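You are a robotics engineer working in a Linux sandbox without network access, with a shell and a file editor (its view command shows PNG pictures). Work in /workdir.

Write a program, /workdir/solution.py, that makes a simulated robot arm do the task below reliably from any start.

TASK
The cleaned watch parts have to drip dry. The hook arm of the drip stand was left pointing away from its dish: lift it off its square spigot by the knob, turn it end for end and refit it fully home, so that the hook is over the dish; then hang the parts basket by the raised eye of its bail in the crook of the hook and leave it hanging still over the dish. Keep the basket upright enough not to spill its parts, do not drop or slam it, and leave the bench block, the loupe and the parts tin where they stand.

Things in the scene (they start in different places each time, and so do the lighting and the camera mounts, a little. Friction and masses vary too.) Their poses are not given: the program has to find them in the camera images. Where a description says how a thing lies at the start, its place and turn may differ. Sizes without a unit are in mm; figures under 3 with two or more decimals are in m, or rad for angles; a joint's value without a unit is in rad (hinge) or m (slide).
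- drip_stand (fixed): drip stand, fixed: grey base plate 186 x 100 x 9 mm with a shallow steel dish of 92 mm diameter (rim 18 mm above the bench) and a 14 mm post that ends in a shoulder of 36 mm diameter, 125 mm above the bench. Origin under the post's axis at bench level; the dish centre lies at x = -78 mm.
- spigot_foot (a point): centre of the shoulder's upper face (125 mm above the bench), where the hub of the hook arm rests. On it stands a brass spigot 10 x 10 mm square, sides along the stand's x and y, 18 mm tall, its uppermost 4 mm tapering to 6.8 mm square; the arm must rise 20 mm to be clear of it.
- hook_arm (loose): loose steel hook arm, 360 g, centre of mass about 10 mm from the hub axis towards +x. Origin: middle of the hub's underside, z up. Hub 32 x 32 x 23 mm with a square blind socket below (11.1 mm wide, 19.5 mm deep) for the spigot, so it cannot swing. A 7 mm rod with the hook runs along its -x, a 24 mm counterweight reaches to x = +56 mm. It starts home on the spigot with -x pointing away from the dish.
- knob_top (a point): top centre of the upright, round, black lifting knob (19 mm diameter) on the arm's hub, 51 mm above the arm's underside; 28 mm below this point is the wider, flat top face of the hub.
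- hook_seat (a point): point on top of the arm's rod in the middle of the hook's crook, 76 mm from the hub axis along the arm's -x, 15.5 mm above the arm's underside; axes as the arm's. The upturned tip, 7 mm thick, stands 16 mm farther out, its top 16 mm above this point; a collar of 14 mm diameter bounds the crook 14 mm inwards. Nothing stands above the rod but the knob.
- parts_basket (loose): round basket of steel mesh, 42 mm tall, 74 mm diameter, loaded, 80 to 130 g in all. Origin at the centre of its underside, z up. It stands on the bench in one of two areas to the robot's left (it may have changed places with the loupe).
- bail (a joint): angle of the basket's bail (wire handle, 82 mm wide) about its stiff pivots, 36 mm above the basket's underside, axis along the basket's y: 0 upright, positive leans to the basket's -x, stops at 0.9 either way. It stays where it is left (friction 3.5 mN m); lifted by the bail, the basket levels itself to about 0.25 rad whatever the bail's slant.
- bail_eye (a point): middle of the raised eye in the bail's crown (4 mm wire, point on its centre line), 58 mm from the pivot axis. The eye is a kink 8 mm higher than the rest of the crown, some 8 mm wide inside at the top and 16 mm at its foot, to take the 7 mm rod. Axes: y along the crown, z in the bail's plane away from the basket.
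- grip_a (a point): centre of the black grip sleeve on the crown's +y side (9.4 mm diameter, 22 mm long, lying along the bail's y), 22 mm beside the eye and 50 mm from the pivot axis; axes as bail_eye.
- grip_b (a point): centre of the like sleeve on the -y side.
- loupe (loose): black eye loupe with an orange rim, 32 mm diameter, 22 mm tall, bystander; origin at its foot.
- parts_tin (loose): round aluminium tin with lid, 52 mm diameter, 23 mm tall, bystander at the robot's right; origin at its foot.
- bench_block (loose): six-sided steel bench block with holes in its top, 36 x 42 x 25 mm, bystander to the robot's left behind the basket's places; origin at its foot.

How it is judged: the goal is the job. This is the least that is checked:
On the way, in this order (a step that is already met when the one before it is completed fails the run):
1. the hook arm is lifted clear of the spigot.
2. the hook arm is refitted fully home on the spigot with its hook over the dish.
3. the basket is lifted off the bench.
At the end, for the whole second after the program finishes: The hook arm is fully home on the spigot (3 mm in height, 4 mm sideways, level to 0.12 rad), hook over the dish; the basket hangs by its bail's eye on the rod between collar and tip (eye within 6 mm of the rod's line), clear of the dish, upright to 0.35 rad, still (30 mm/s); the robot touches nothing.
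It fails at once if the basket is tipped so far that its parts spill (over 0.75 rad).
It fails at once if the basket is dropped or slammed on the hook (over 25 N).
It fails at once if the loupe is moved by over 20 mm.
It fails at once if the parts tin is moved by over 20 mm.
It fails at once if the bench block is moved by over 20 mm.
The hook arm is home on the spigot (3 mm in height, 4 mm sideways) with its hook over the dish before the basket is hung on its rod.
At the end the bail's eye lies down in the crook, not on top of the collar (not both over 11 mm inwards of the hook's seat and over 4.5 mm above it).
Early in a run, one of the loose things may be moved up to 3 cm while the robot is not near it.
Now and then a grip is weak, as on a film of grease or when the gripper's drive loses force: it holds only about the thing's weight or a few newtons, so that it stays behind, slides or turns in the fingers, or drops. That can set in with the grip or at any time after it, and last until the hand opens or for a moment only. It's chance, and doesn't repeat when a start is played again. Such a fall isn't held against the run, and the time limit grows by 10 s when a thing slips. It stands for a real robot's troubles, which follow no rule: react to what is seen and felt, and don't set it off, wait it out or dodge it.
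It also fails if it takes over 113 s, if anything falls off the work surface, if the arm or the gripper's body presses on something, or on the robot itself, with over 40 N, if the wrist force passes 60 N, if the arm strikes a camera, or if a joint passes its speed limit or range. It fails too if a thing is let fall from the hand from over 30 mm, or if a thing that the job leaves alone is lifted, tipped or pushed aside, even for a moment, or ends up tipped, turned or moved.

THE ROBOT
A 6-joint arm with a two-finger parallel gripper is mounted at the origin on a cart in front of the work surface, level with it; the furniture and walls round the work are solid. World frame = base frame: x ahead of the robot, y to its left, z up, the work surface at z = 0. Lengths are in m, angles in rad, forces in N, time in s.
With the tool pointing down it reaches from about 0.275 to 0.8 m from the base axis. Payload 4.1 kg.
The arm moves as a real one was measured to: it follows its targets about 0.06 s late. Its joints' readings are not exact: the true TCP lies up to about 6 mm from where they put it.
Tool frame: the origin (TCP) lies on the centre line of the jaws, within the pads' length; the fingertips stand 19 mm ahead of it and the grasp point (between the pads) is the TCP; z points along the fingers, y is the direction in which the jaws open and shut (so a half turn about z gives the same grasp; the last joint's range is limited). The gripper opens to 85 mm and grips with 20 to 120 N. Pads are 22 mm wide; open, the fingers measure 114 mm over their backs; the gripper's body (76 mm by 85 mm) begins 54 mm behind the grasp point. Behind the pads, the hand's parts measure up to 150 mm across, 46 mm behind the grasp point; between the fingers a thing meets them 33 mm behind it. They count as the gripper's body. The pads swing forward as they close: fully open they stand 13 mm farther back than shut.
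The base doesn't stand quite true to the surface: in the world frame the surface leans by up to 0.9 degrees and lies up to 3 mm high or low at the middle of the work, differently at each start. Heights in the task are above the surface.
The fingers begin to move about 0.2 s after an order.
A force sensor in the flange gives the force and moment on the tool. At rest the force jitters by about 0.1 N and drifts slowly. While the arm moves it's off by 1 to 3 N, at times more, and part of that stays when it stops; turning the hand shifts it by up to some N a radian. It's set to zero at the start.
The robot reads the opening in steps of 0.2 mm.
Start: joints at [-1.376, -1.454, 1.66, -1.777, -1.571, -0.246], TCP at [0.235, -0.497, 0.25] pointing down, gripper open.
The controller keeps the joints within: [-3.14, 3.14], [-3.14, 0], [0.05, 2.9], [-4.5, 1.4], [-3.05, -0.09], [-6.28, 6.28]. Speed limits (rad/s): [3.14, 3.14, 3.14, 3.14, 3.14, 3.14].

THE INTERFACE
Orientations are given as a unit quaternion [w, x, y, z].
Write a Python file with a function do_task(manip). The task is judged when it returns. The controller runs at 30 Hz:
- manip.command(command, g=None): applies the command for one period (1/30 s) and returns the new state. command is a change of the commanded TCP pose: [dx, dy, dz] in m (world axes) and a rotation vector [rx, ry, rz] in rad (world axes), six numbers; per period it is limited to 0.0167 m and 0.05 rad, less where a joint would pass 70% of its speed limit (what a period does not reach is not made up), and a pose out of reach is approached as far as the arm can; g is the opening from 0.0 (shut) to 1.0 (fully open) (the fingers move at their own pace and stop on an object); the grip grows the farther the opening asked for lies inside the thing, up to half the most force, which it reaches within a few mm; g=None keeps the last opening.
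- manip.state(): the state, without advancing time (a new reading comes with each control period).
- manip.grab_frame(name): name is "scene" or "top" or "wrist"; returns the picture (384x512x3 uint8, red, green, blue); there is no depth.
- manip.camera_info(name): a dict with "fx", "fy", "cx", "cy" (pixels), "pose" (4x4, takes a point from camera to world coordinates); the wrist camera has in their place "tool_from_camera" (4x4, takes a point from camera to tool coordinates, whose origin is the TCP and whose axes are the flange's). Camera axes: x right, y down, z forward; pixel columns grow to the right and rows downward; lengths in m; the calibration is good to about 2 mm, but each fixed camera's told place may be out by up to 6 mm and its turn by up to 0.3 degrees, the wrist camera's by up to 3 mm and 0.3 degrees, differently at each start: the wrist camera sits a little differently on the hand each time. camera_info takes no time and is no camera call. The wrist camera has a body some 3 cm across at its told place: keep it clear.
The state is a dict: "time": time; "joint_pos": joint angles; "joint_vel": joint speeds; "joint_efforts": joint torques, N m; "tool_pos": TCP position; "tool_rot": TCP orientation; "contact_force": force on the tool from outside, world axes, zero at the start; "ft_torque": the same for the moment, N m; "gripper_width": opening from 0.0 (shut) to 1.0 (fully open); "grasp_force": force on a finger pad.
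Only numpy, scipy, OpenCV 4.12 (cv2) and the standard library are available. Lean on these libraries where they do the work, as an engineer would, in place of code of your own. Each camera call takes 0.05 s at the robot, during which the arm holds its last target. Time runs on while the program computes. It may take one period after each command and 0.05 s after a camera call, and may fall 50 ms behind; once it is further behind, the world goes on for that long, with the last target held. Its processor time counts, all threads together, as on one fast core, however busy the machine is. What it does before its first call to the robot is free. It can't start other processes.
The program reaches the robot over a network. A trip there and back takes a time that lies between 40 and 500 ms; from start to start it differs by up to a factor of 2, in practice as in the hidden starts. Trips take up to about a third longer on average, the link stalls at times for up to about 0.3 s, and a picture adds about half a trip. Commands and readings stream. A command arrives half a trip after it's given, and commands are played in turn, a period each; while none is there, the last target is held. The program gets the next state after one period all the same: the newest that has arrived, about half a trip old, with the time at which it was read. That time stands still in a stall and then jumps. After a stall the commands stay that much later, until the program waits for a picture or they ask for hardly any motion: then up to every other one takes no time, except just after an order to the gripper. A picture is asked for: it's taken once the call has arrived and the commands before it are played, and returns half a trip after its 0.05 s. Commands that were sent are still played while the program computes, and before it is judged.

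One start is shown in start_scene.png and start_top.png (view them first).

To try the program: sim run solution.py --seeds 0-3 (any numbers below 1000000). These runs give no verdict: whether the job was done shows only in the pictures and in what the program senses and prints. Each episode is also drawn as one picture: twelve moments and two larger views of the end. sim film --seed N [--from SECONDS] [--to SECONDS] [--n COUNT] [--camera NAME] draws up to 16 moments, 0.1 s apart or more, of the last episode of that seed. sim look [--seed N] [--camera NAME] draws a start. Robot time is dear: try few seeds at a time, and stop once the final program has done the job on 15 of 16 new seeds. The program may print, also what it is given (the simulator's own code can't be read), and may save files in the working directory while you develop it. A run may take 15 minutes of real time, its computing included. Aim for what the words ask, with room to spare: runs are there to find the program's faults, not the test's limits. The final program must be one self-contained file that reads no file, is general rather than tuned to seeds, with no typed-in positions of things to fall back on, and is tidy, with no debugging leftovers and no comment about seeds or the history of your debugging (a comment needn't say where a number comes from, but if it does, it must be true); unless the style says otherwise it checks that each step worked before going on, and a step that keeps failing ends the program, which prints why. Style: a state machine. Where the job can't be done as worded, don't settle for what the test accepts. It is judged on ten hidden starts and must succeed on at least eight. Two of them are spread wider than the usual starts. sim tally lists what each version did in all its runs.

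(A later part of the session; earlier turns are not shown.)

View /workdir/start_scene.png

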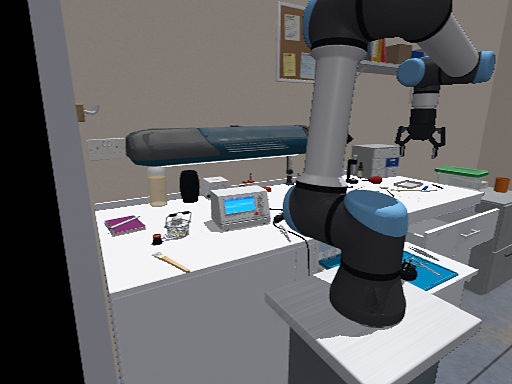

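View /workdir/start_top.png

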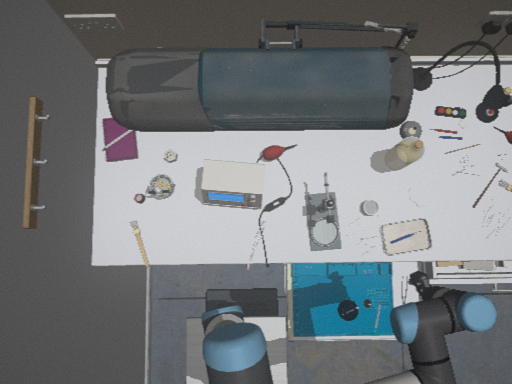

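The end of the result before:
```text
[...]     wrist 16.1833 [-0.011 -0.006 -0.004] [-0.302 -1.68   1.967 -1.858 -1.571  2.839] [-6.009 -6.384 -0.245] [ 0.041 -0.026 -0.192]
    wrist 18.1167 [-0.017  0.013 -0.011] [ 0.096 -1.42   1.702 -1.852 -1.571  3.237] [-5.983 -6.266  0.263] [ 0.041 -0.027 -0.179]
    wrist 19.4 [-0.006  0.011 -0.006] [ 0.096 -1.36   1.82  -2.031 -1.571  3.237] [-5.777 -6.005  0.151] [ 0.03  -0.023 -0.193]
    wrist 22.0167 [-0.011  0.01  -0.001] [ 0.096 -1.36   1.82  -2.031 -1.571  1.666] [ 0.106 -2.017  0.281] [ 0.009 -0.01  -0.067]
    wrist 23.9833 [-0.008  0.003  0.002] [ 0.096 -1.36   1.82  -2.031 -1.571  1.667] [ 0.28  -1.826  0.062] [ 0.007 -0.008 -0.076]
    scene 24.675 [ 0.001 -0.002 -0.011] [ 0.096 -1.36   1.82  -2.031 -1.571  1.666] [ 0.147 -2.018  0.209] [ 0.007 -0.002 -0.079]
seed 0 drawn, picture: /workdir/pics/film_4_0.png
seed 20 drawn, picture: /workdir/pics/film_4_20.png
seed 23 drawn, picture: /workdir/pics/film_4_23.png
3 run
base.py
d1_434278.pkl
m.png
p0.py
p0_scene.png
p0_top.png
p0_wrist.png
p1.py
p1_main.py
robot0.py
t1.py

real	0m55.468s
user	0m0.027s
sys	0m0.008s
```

```bash
cd /workdir/dev; python3 -c "
import pickle,cv2,numpy as np
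D=pickle.load(open('d1_434278.pkl','rb'))
ims=[d[0][...,::-1] for d in D]
cv2.imwrite('m.png',np.vstack([np.hstack(ims[i:i+4]) for i in (0,4,8)]))
z=lambda i:cv2.resize(ims[i],None,fx=2,fy=2,interpolation=cv2.INTER_CUBIC)
cv2.imwrite('m2.png',np.vstack([np.hstack([z(1),z(3)]),np.hstack([z(8),z(10)])]))
"
```

View /workdir/dev/m.png

View /workdir/dev/m2.png

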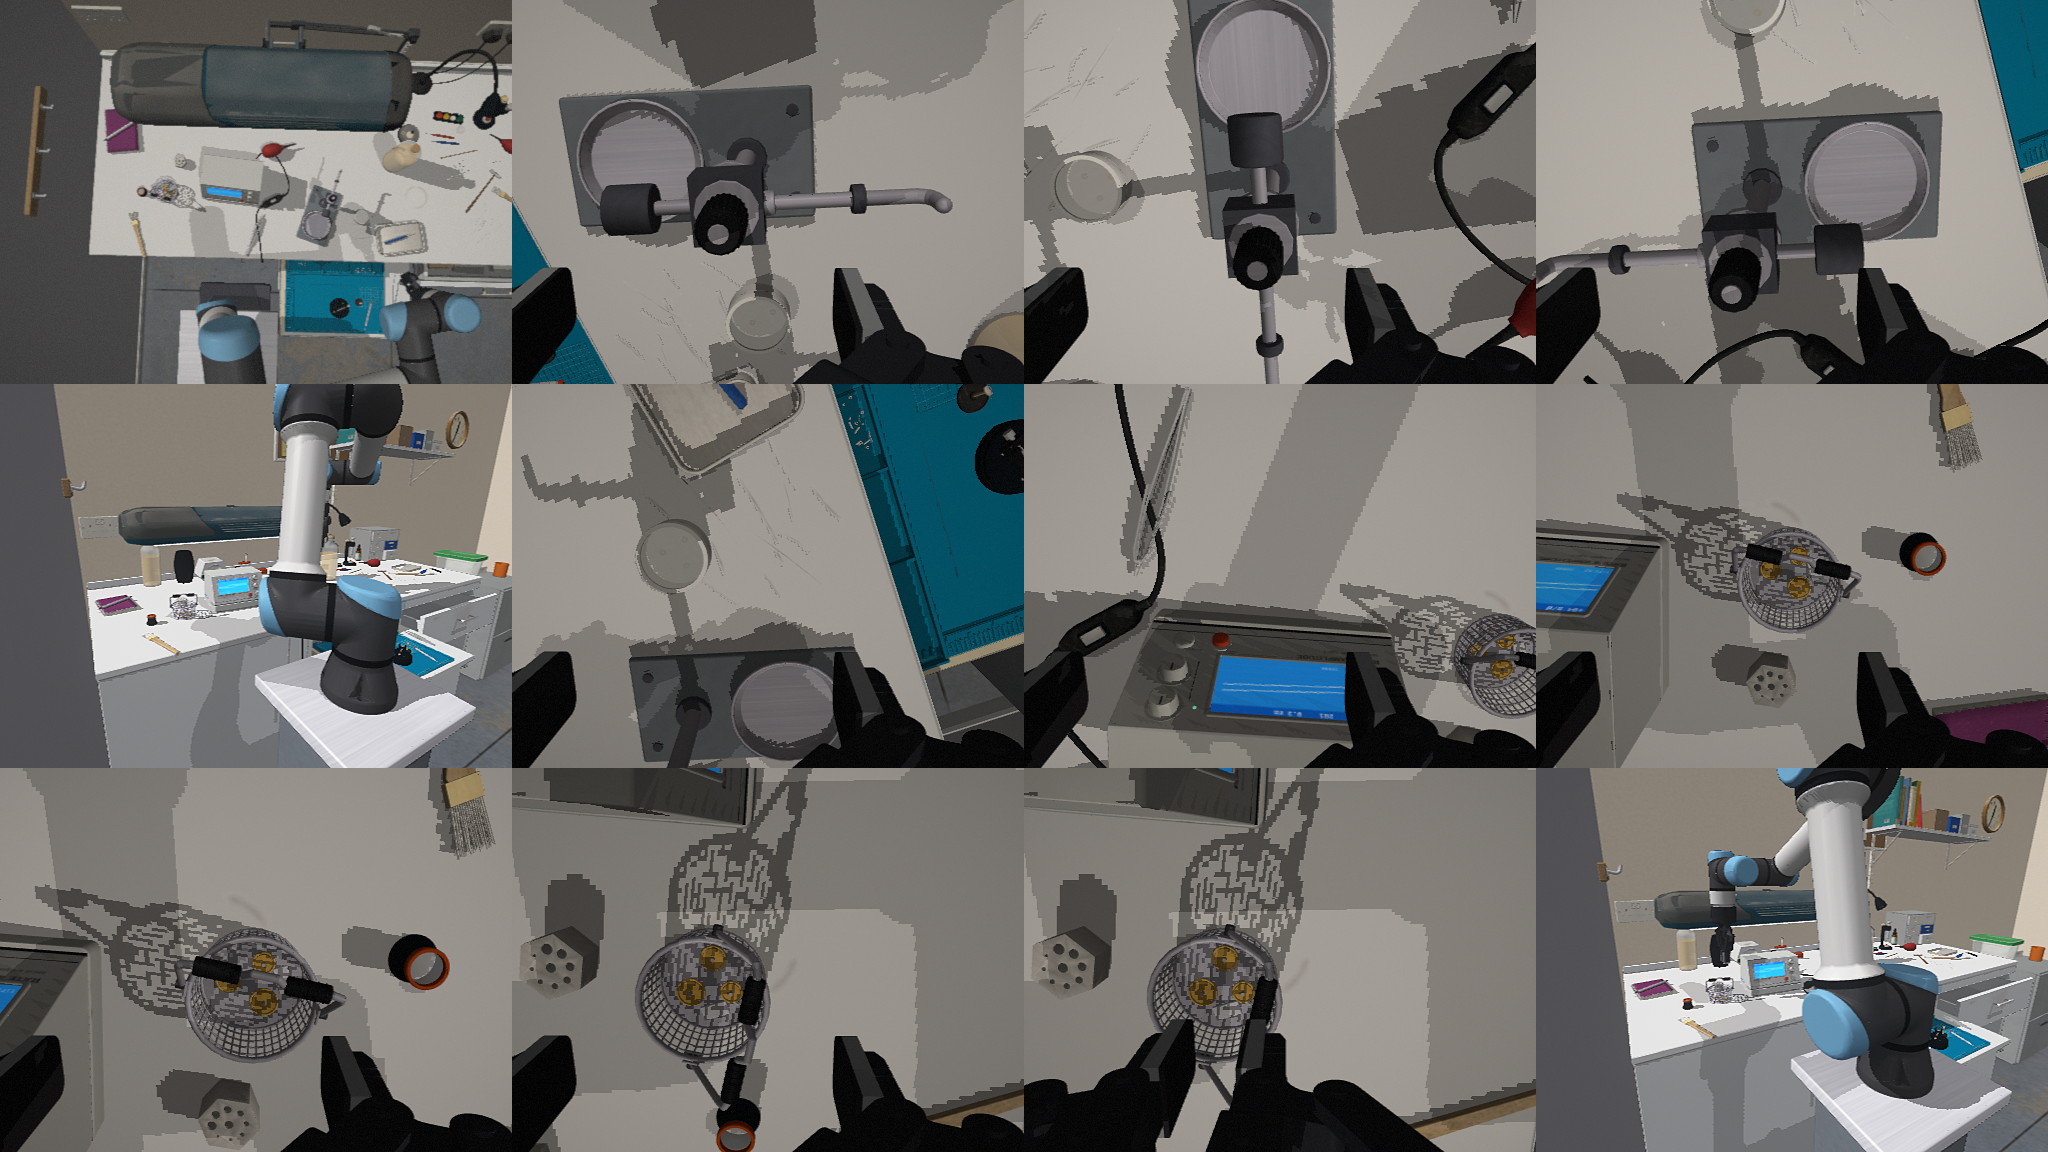

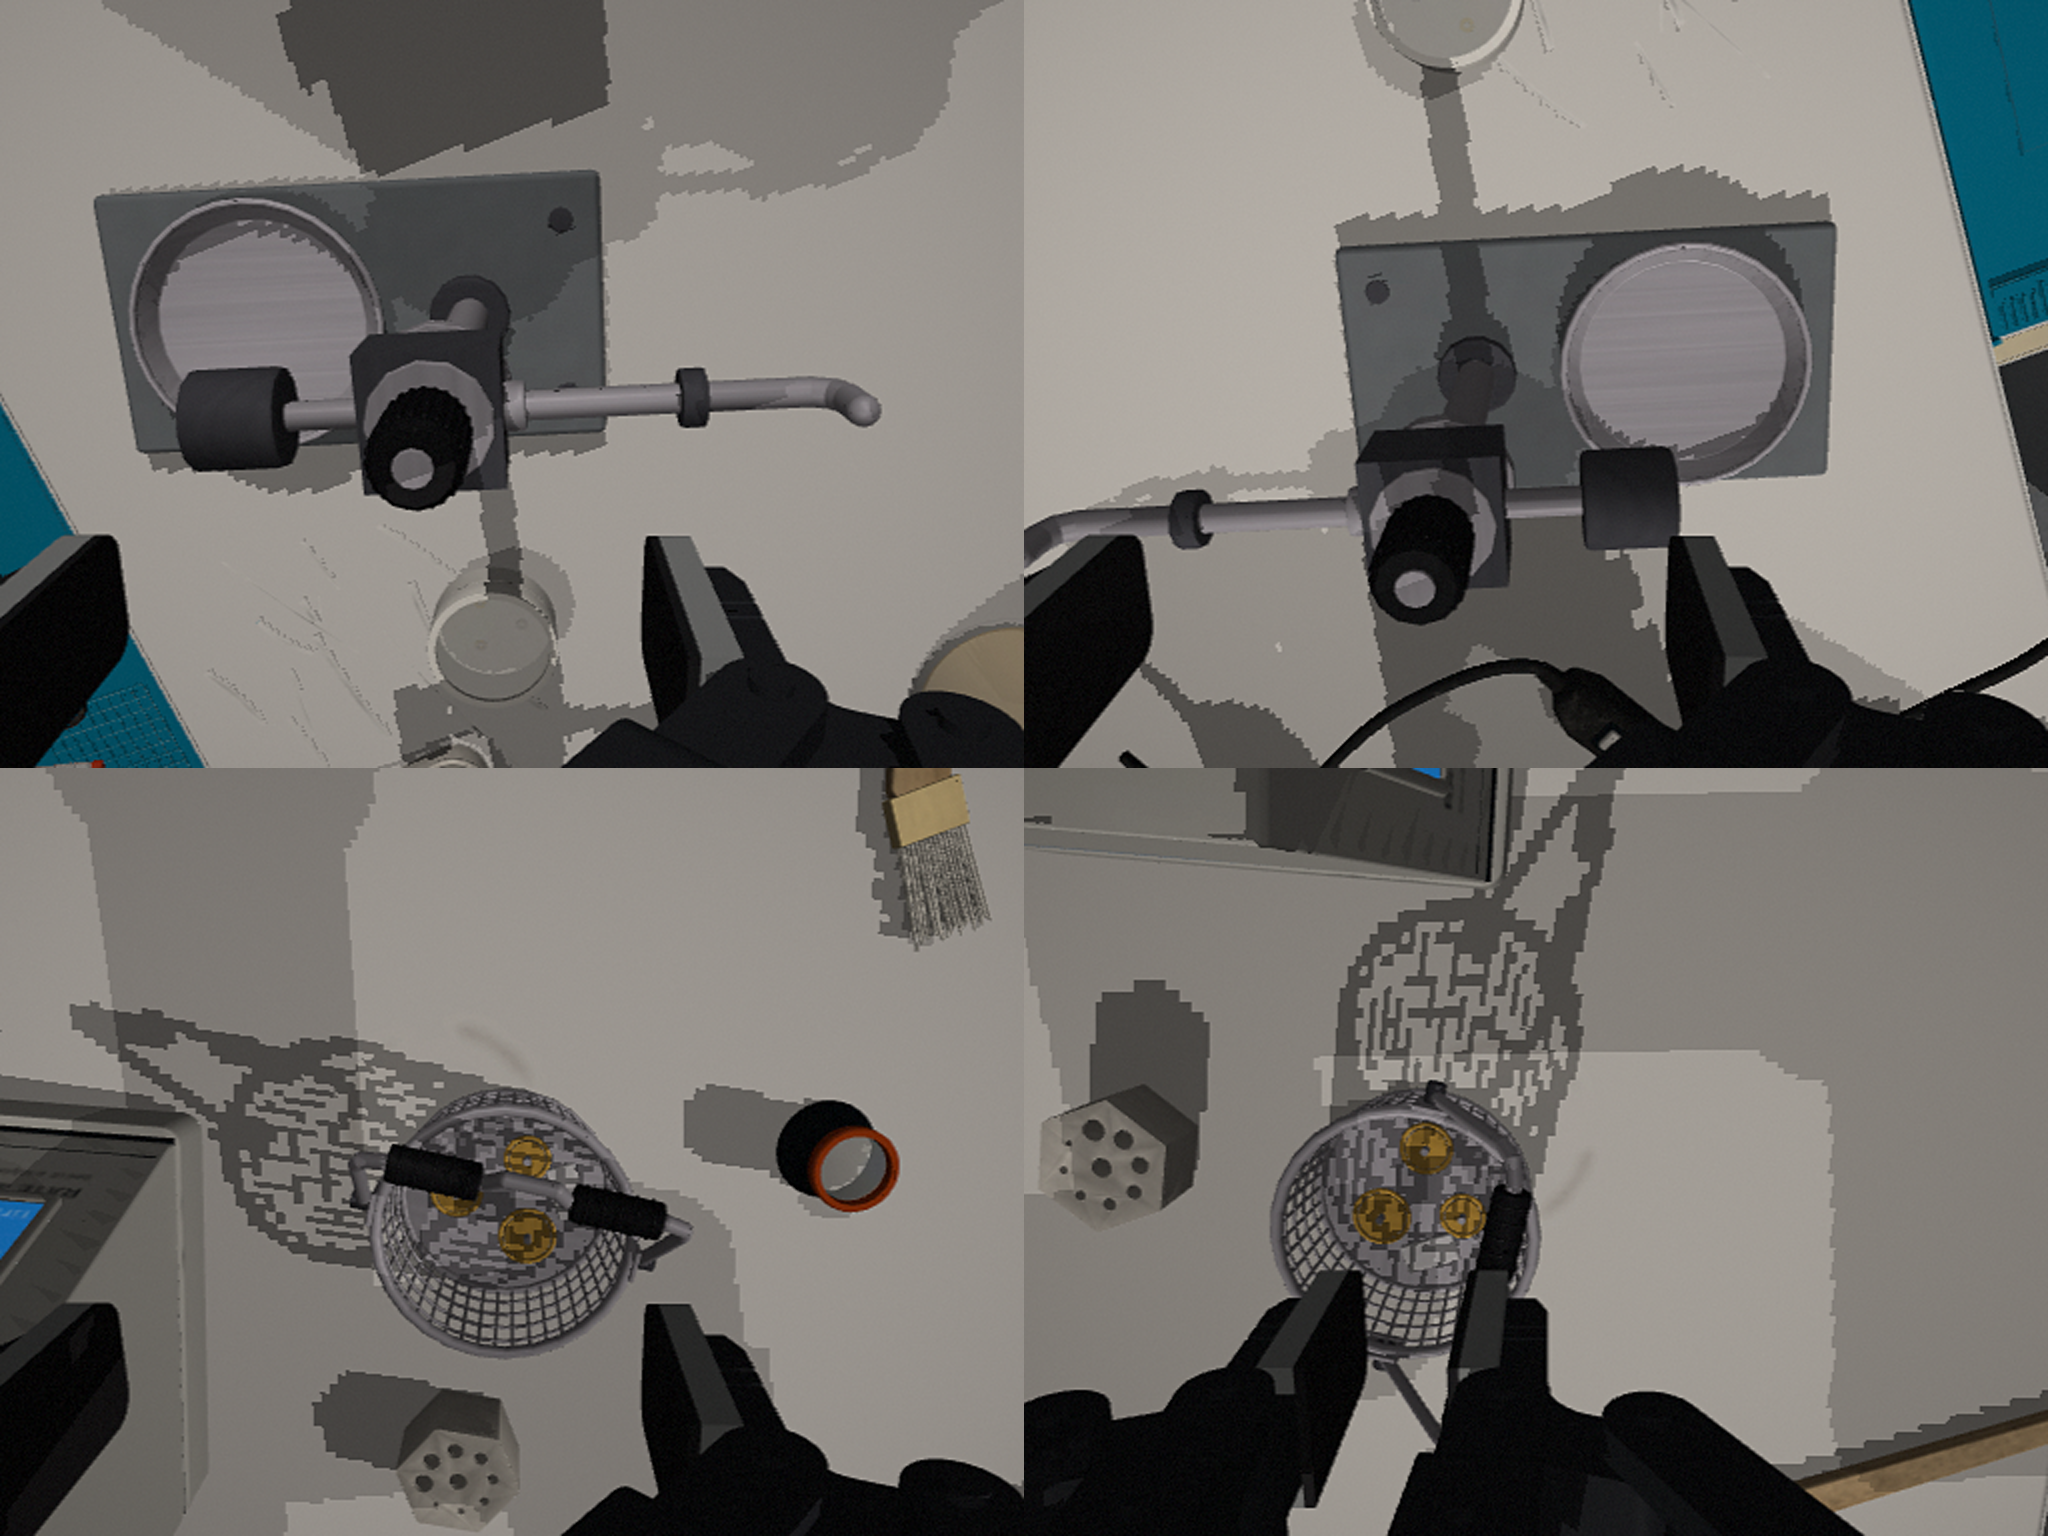

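```bash
cd /workdir/dev; cat > a_head.py <<'E'
"""Turn the drip stand's hook arm end for end, then hang the parts basket on its hook.

The top camera tells roughly where the stand and the basket are. Their exact poses come from
fitting outline models to the edges in wrist pictures. A state machine (class Job) does the
work, checks each step by sight or by force, and goes back a few states when a thing slips.
"""
from collections import Counter
from itertools import combinations, product
from typing import NamedTuple

import cv2
import numpy as np
from scipy.optimize import least_squares
from scipy.spatial.transform import Rotation

cv2.setNumThreads(1)

MM = 1e-3
PERIOD = 1 / 30
QUARTER = np.pi / 2
X, Y, Z = np.eye(3)

# Sizes of the things, each in its own frame.
PLATE_X, DISH_X = -39 * MM, -78 * MM
SHOULDER_Z, SPIGOT_HEIGHT = 125 * MM, 18 * MM
HOOK_SEAT = np.array([-76, 0, 15.5]) * MM
PIVOT_Z, SLEEVE_Y, SLEEVE_Z, EYE_Z = 36 * MM, 22 * MM, 50 * MM, 58 * MM
FULL_OPENING = 85 * MM


# ---------------------------------------------------------------- geometry

def rot(vector):
    return Rotation.from_rotvec(vector).as_matrix()


def rotvec(matrix):
    return Rotation.from_matrix(matrix).as_rotvec()


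def frame(position=(0, 0, 0), rotation=np.eye(3)):
    pose = np.eye(4)
    pose[:3, :3], pose[:3, 3] = rotation, position
    return pose


def nudge(six):
    """Pose from a shift and a rotation vector."""
    return frame(six[:3], rot(six[3:6]))


def apply(pose, points):
    return np.asarray(points, float) @ pose[:3, :3].T + pose[:3, 3]


def wrap(angle, period=2 * np.pi):
    return (angle + period / 2) % period - period / 2


def yaw_of(pose):
    return np.arctan2(-pose[0, 1], pose[1, 1])


def tilt_of(pose):
    return np.arccos(np.clip(pose[2, 2], -1, 1))


def tool_down(heading):
    """Orientation with the fingers down and the tool's x (the camera's side) along heading."""
    return rot(heading * Z) @ np.diag([1.0, -1.0, -1.0])


E
cat > b_vision.py <<'E'
# ---------------------------------------------------------------- outline models

class Part(NamedTuple):
    """A convex piece of a thing. Its outline is "dark" (darker inside than outside), "any",
    or "cover" (not looked for, but hides what is listed after it)."""
    points: np.ndarray
    edge: str


def box(xs, ys, zs, edge="any"):
    return Part(np.array(list(product(xs, ys, zs))) * MM, edge)


def cylinder(start, end, diameter, edge="any"):
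    axis = np.subtract(end, start)
    across = np.linalg.svd([axis])[2][1:]
    angles = np.linspace(0, 2 * np.pi, 48 if diameter > 30 else 24, endpoint=False)
    ring = diameter / 2 * np.c_[np.cos(angles), np.sin(angles)] @ across
    return Part(np.r_[ring + start, ring + end] * MM, edge)


# Sizes in mm; the parts are listed in the order in which a camera above meets them.
ARM_PARTS = [
    cylinder((0, 0, 51), (0, 0, 51.2), 8),                      # bright cap of the knob
    cylinder((0, 0, 25), (0, 0, 51), 19, "dark"),               # knob
    box((-16, 16), (-16, 16), (0, 23)),                         # hub
    cylinder((35, 0, 12), (56, 0, 12), 24, "dark"),             # counterweight
    cylinder((-59.5, 0, 12), (-64.5, 0, 12), 14, "dark"),       # collar
    cylinder((-16, 0, 12), (-21, 0, 12), 12, "cover"),          # root of the rod
    box((-97, -83), (-4, 4), (8, 32), "cover"),                 # upturned tip
    cylinder((35, 0, 12), (-85, 0, 12), 7),                     # rod
]
STAND_PARTS = [
    cylinder((0, 0, 118), (0, 0, 125), 36, "cover"),            # shoulder
    cylinder((0, 0, 9), (0, 0, 118), 14, "cover"),              # post
    cylinder((-78, 0, 17), (-78, 0, 18), 92),                   # rim of the dish
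    box((-132, 54), (-50, 50), (1, 8), "dark"),                 # base plate
]
BAIL_PARTS = [
    *(cylinder((0, 11 * s, 50), (0, 33 * s, 50), 9.4, "dark") for s in (1, -1)),  # sleeves
    box((-2, 2), (-11, 11), (48, 60), "cover"),                                   # eye
    *(cylinder((0, 41 * s, 0), (0, 41 * s, 44), 4) for s in (1, -1)),             # legs
]
BASKET_PARTS = [cylinder((0, 0, 40.5), (0, 0, 41.5), 76)]                         # rim


def finger_parts(width):
    """Generous hulls of the fingers in the tool frame, at an opening of width mm."""
    tip = 20 - 13 * (width / 85) ** 2
    parts = []
    for side in (1, -1):
        pad, back, link = side * (width / 2 + np.array([0, 9, 30]))
        parts += [box((-12, 12), (pad, back), (tip, tip - 42)),
                  box((-15, 15), (back, link), (tip - 16, -50)),
                  box((-20, 20), (0, side * 75), (-36, -50))]
    return parts


def placed(pose, parts):
    return [Part(apply(pose, part.points), part.edge) for part in parts]


class Basket(NamedTuple):
    """Pose of the bail (origin midway between the pivots, z to the eye) and its slant."""
    bail: np.ndarray
    slant: float

    @classmethod
    def standing(cls, foot, yaw, slant):
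        return cls(frame(foot + PIVOT_Z * Z, rot(yaw * Z) @ rot(-slant * Y)), slant)

    @property
    def body(self):
        return self.bail @ frame(rotation=rot(self.slant * Y)) @ frame(-PIVOT_Z * Z)

    @property
    def eye(self):
        return apply(self.bail, EYE_Z * Z)

    def parts(self):
        return placed(self.bail, BAIL_PARTS) + placed(self.body, BASKET_PARTS)


# ---------------------------------------------------------------- pictures and model fitting

class Outline(NamedTuple):
    """Samples of a model's visible outline, each a blend of two of the model's points."""
    first: np.ndarray
    second: np.ndarray
    blend: np.ndarray
    normal: np.ndarray
    dark: np.ndarray
    part: np.ndarray

    def points(self, parts):
        cloud = np.concatenate([part.points for part in parts])
        return cloud[self.first] + self.blend[:, None] * (cloud[self.second] - cloud[self.first])


class View:
    """A picture and its camera. A fixed camera has no tool; its mount is its world pose."""

    def __init__(self, image, info, mount, tool=None, width=None):
        self.image = cv2.GaussianBlur(image.astype(np.float32), (0, 0), 0.7)
        self.focal = np.array([info["fx"], info["fy"]])
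        self.centre = np.array([info["cx"], info["cy"]])
        self.mount = mount
        self.tool = np.eye(4) if tool is None else tool
        self.hand = np.zeros(image.shape[:2], np.uint8)
        if tool is not None:
            for part in placed(tool, finger_parts(width / MM)):
                self.cover(self.hand, self.project(part.points))

    @staticmethod
    def cover(mask, pixels):
        hull = cv2.convexHull(np.round(pixels).astype(np.int32))
        cv2.fillConvexPoly(mask, hull, 1)
        cv2.polylines(mask, [hull], True, 1, 4)

    def project(self, points, mount=None):
        camera = self.tool @ (self.mount if mount is None else mount)
        local = (points - camera[:3, 3]) @ camera[:3, :3]
        return local[..., :2] / np.maximum(local[..., 2:], 0.02) * self.focal + self.centre

    def on_level(self, pixel, z):
        """The point at height z that is seen at pixel."""
        camera = self.tool @ self.mount
        ray = camera[:3, :3] @ np.r_[(pixel - self.centre) / self.focal, 1]
        return camera[:3, 3] + ray * (z - camera[2, 3]) / ray[2]

    def sample(self, pixels, image=None):
        return cv2.remap(self.image if image is None else image, pixels.astype(np.float32), None,
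                         cv2.INTER_LINEAR, borderMode=cv2.BORDER_REPLICATE)

    def plan(self, xs, ys, z):
        """The picture redrawn on a grid in the level plane at height z."""
        grid = np.stack(np.meshgrid(xs, ys, [z], indexing="ij"), -1)[:, :, 0]
        return self.sample(self.project(grid))

    def outline(self, parts, spacing=3.0):
        hidden, offset, columns = self.hand.copy(), 0, []
        limit = np.array(hidden.shape[::-1]) - 4
        for index, part in enumerate(parts):
            pixels = self.project(part.points)
            if part.edge != "cover":
                first = cv2.convexHull(pixels.astype(np.float32), returnPoints=False)[:, 0]
                second = np.roll(first, -1)
                sides = pixels[second] - pixels[first]
                lengths = np.linalg.norm(sides, axis=1) + 1e-9
                marks = np.arange(0, lengths.sum() - 0.01, max(spacing, lengths.sum() / 150))
                along = np.interp(marks, np.r_[0, np.cumsum(lengths)], np.arange(len(first) + 1))
                side, blend = along.astype(int), along % 1
                spots = np.round(pixels[first[side]] + blend[:, None] * sides[side]).astype(int)
                seen = np.all((spots >= 4) & (spots < limit), axis=1)
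                seen[seen] = hidden[spots[seen, 1], spots[seen, 0]] == 0
                side = side[seen]
                columns.append((first[side] + offset, second[side] + offset, blend[seen],
                                sides[side, ::-1] * [1, -1] / lengths[side, None],
                                np.full(len(side), part.edge == "dark"), np.full(len(side), index)))
            self.cover(hidden, pixels)
            offset += len(pixels)
        return Outline(*map(np.concatenate, zip(*columns)))

    def match(self, parts, reach):
        """Seek an edge within reach pixels across each outline sample.
        Returns the outline, the edges' pixels and a weight (0 where there is none)."""
        outline = self.outline(parts)
        pixels = self.project(outline.points(parts))
        if not len(pixels):
            return outline, pixels, np.zeros(0)
        steps = np.arange(-reach - 1, reach + 1.25, 0.5)
        profile = self.sample(pixels[:, None] + steps[:, None] * outline.normal[:, None])
        slope = profile[:, 2:] - profile[:, :-2]
        size = np.linalg.norm(slope, axis=2) * ~(outline.dark[:, None] & (slope.sum(2) < 0))
        before, here, after = size[:, :-2], size[:, 1:-1], size[:, 2:]
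        contrast = here / (profile[:, 2:-2].mean(2) + 30)
        strength = np.tanh(contrast / 0.2) * ((here > before) & (here >= after) & (contrast > 0.05))
        best = np.argmax(strength * np.exp(-(steps[2:-2] / reach) ** 2), axis=1)
        pick = np.arange(len(best)), best
        bend = np.maximum(2 * here[pick] - before[pick] - after[pick], 1e-6)
        shift = steps[2:-2][best] + 0.25 * np.clip((after[pick] - before[pick]) / bend, -1, 1)
        return outline, pixels + shift[:, None] * outline.normal, strength[pick]


def support(views, parts, first=None):
    """Share of the visible outline (of the first so many parts) that lies on picture edges."""
    found = []
    for view in views:
        outline, _, weight = view.match(parts, 1.0)
        found.extend(weight[outline.part < (first or len(parts))] > 0)
    return np.mean(found) if len(found) > 30 else 0.0


def fit(views, model, spread, reaches=(8, 5, 3, 2), mount=lambda p: None):
    """Parameters p for which the outline of model(p) lies on the views' edges. spread tells how
    far each is expected to be from zero; mount(p) may let the camera's mounting vary too."""
    spread = np.asarray(spread, float)
    scaled = np.zeros(len(spread))
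    for reach in reaches:
        matches = [view.match(model(scaled * spread), reach) for view in views]

        def residuals(trial):
            parts, camera, rows = model(trial * spread), mount(trial * spread), [trial]
            for view, (outline, edges, weight) in zip(views, matches):
                miss = np.sum((view.project(outline.points(parts), camera) - edges) * outline.normal, 1)
                rows.append(weight * miss / (1 + (3 * miss / reach) ** 2) ** 0.35)
            return np.concatenate(rows)

        scaled = least_squares(residuals, scaled, ftol=3e-3, max_nfev=6).x
    return scaled * spread


def best_placement(views, parts, motions):
    """The rigid motion, out of many, that best lays the parts' outline on blurred edges."""
    score = np.zeros(len(motions))
    for view in views:
        shade = np.log(view.image.mean(2) + 30)
        slope = np.dstack([cv2.Sobel(shade, -1, 1, 0), cv2.Sobel(shade, -1, 0, 1)])
        slope /= np.linalg.norm(slope, axis=2, keepdims=True) + 0.5
        slope = cv2.GaussianBlur(slope, (0, 0), 3)
        outline = view.outline(parts, spacing=8)
        points, normals = outline.points(parts)[outline.dark], outline.normal[outline.dark]
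        if len(points):
            moved = points @ motions[:, :3, :3].transpose(0, 2, 1) + motions[:, None, :3, 3]
            score += np.einsum("mpk,pk->m", view.sample(view.project(moved), slope), normals)
    return motions[np.argmax(score)]


def motions_about(pose, xs, ys, zs, yaws):
    """World motions that shift and turn a thing at pose by every combination of the values."""
    grid = np.array(list(product(xs, ys, zs, yaws)))
    local = np.tile(np.eye(4), (len(grid), 1, 1))
    local[:, :3, :3], local[:, :3, 3] = rot(grid[:, 3:] * Z), grid[:, :3]
    return pose @ local @ np.linalg.inv(pose)


E
cat > dbg.py <<'E'
def draw(v,parts,mount=None,z=2):
    if mount is not None: v.mount=mount
    im=cv2.resize((255*(v.image[...,::-1]/255).clip(0,1)**0.7).astype(np.uint8),None,fx=z,fy=z,interpolation=cv2.INTER_CUBIC)
    if parts:
        o,e,w=v.match(parts,1.0)
        for p,ww in zip(v.project(o.points(parts)),w):
            cv2.circle(im,tuple(np.round(((p+.5)*z-.5)*16).astype(int).tolist()),14,(0,255,0) if ww>0 else (0,0,255),-1,cv2.LINE_AA,4)
    return im
def sheet(ims,n=2,name='m.png'):
    ims=list(ims)+[np.zeros_like(ims[0])]*(-len(ims)%n)
    cv2.imwrite(name,np.vstack([np.hstack(ims[i:i+n]) for i in range(0,len(ims),n)]))
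import pickle,time
np.set_printoptions(precision=2,suppress=True,linewidth=200)
E
cat > t2.py <<'E'
for f in ('a_head','b_vision','dbg'): exec(open(f+'.py').read())
D=pickle.load(open('d1_434278.pkl','rb'))
V=[View(im,info,info['tool_from_camera'],tool,.085 if i!=10 else .019) if tool is not None else None for i,(im,info,tool) in enumerate(D)]
vs=V[1:4]; m0=vs[0].mount
S=frame([.50415,-.30834,0],rot(-.349*Z))
A=frame(SHOULDER_Z*Z,rot(np.pi*Z))
P=lambda S:placed(S@A,ARM_PARTS)+placed(S,STAND_PARTS)
t=time.time()
g=np.arange(-20,21,2.5)*MM
S=best_placement(vs,P(S),motions_about(S,g,g,[0],np.arange(-.12,.13,.03)))@S
print(S[:3,3]*1000,yaw_of(S),time.time()-t)
p=fit(vs,lambda p:P(S@nudge(p)),[.01]*3+[.01,.01,.1]+[.002]*3+[.003]*3,(12,8,5,3,2,2),lambda p:m0@nudge(p[6:]))
print(p*1000,time.time()-t)
S=S@nudge(p); m=m0@nudge(p[6:])
for v in V:
    if v: v.mount=m
print(S[:3,3]*1000,support(vs,P(S)))
sheet([draw(v,P(S),z=3)[150:1000] for v in (vs[0],vs[2])],1)
pickle.dump((S,m),open('t2.pkl','wb'))
E
OPENBLAS_NUM_THREADS=1 python3 t2.py
```

View /workdir/dev/m.png

```text
[ 509.92 -299.8     0.  ] -0.319 0.08842015266418457
[-1.29  2.64  2.79  1.98  9.05 20.19 -0.69  0.24  0.18  3.03  3.07  0.98] 0.22210454940795898
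[ 509.52 -296.89    2.79] 0.5218560860793544
```

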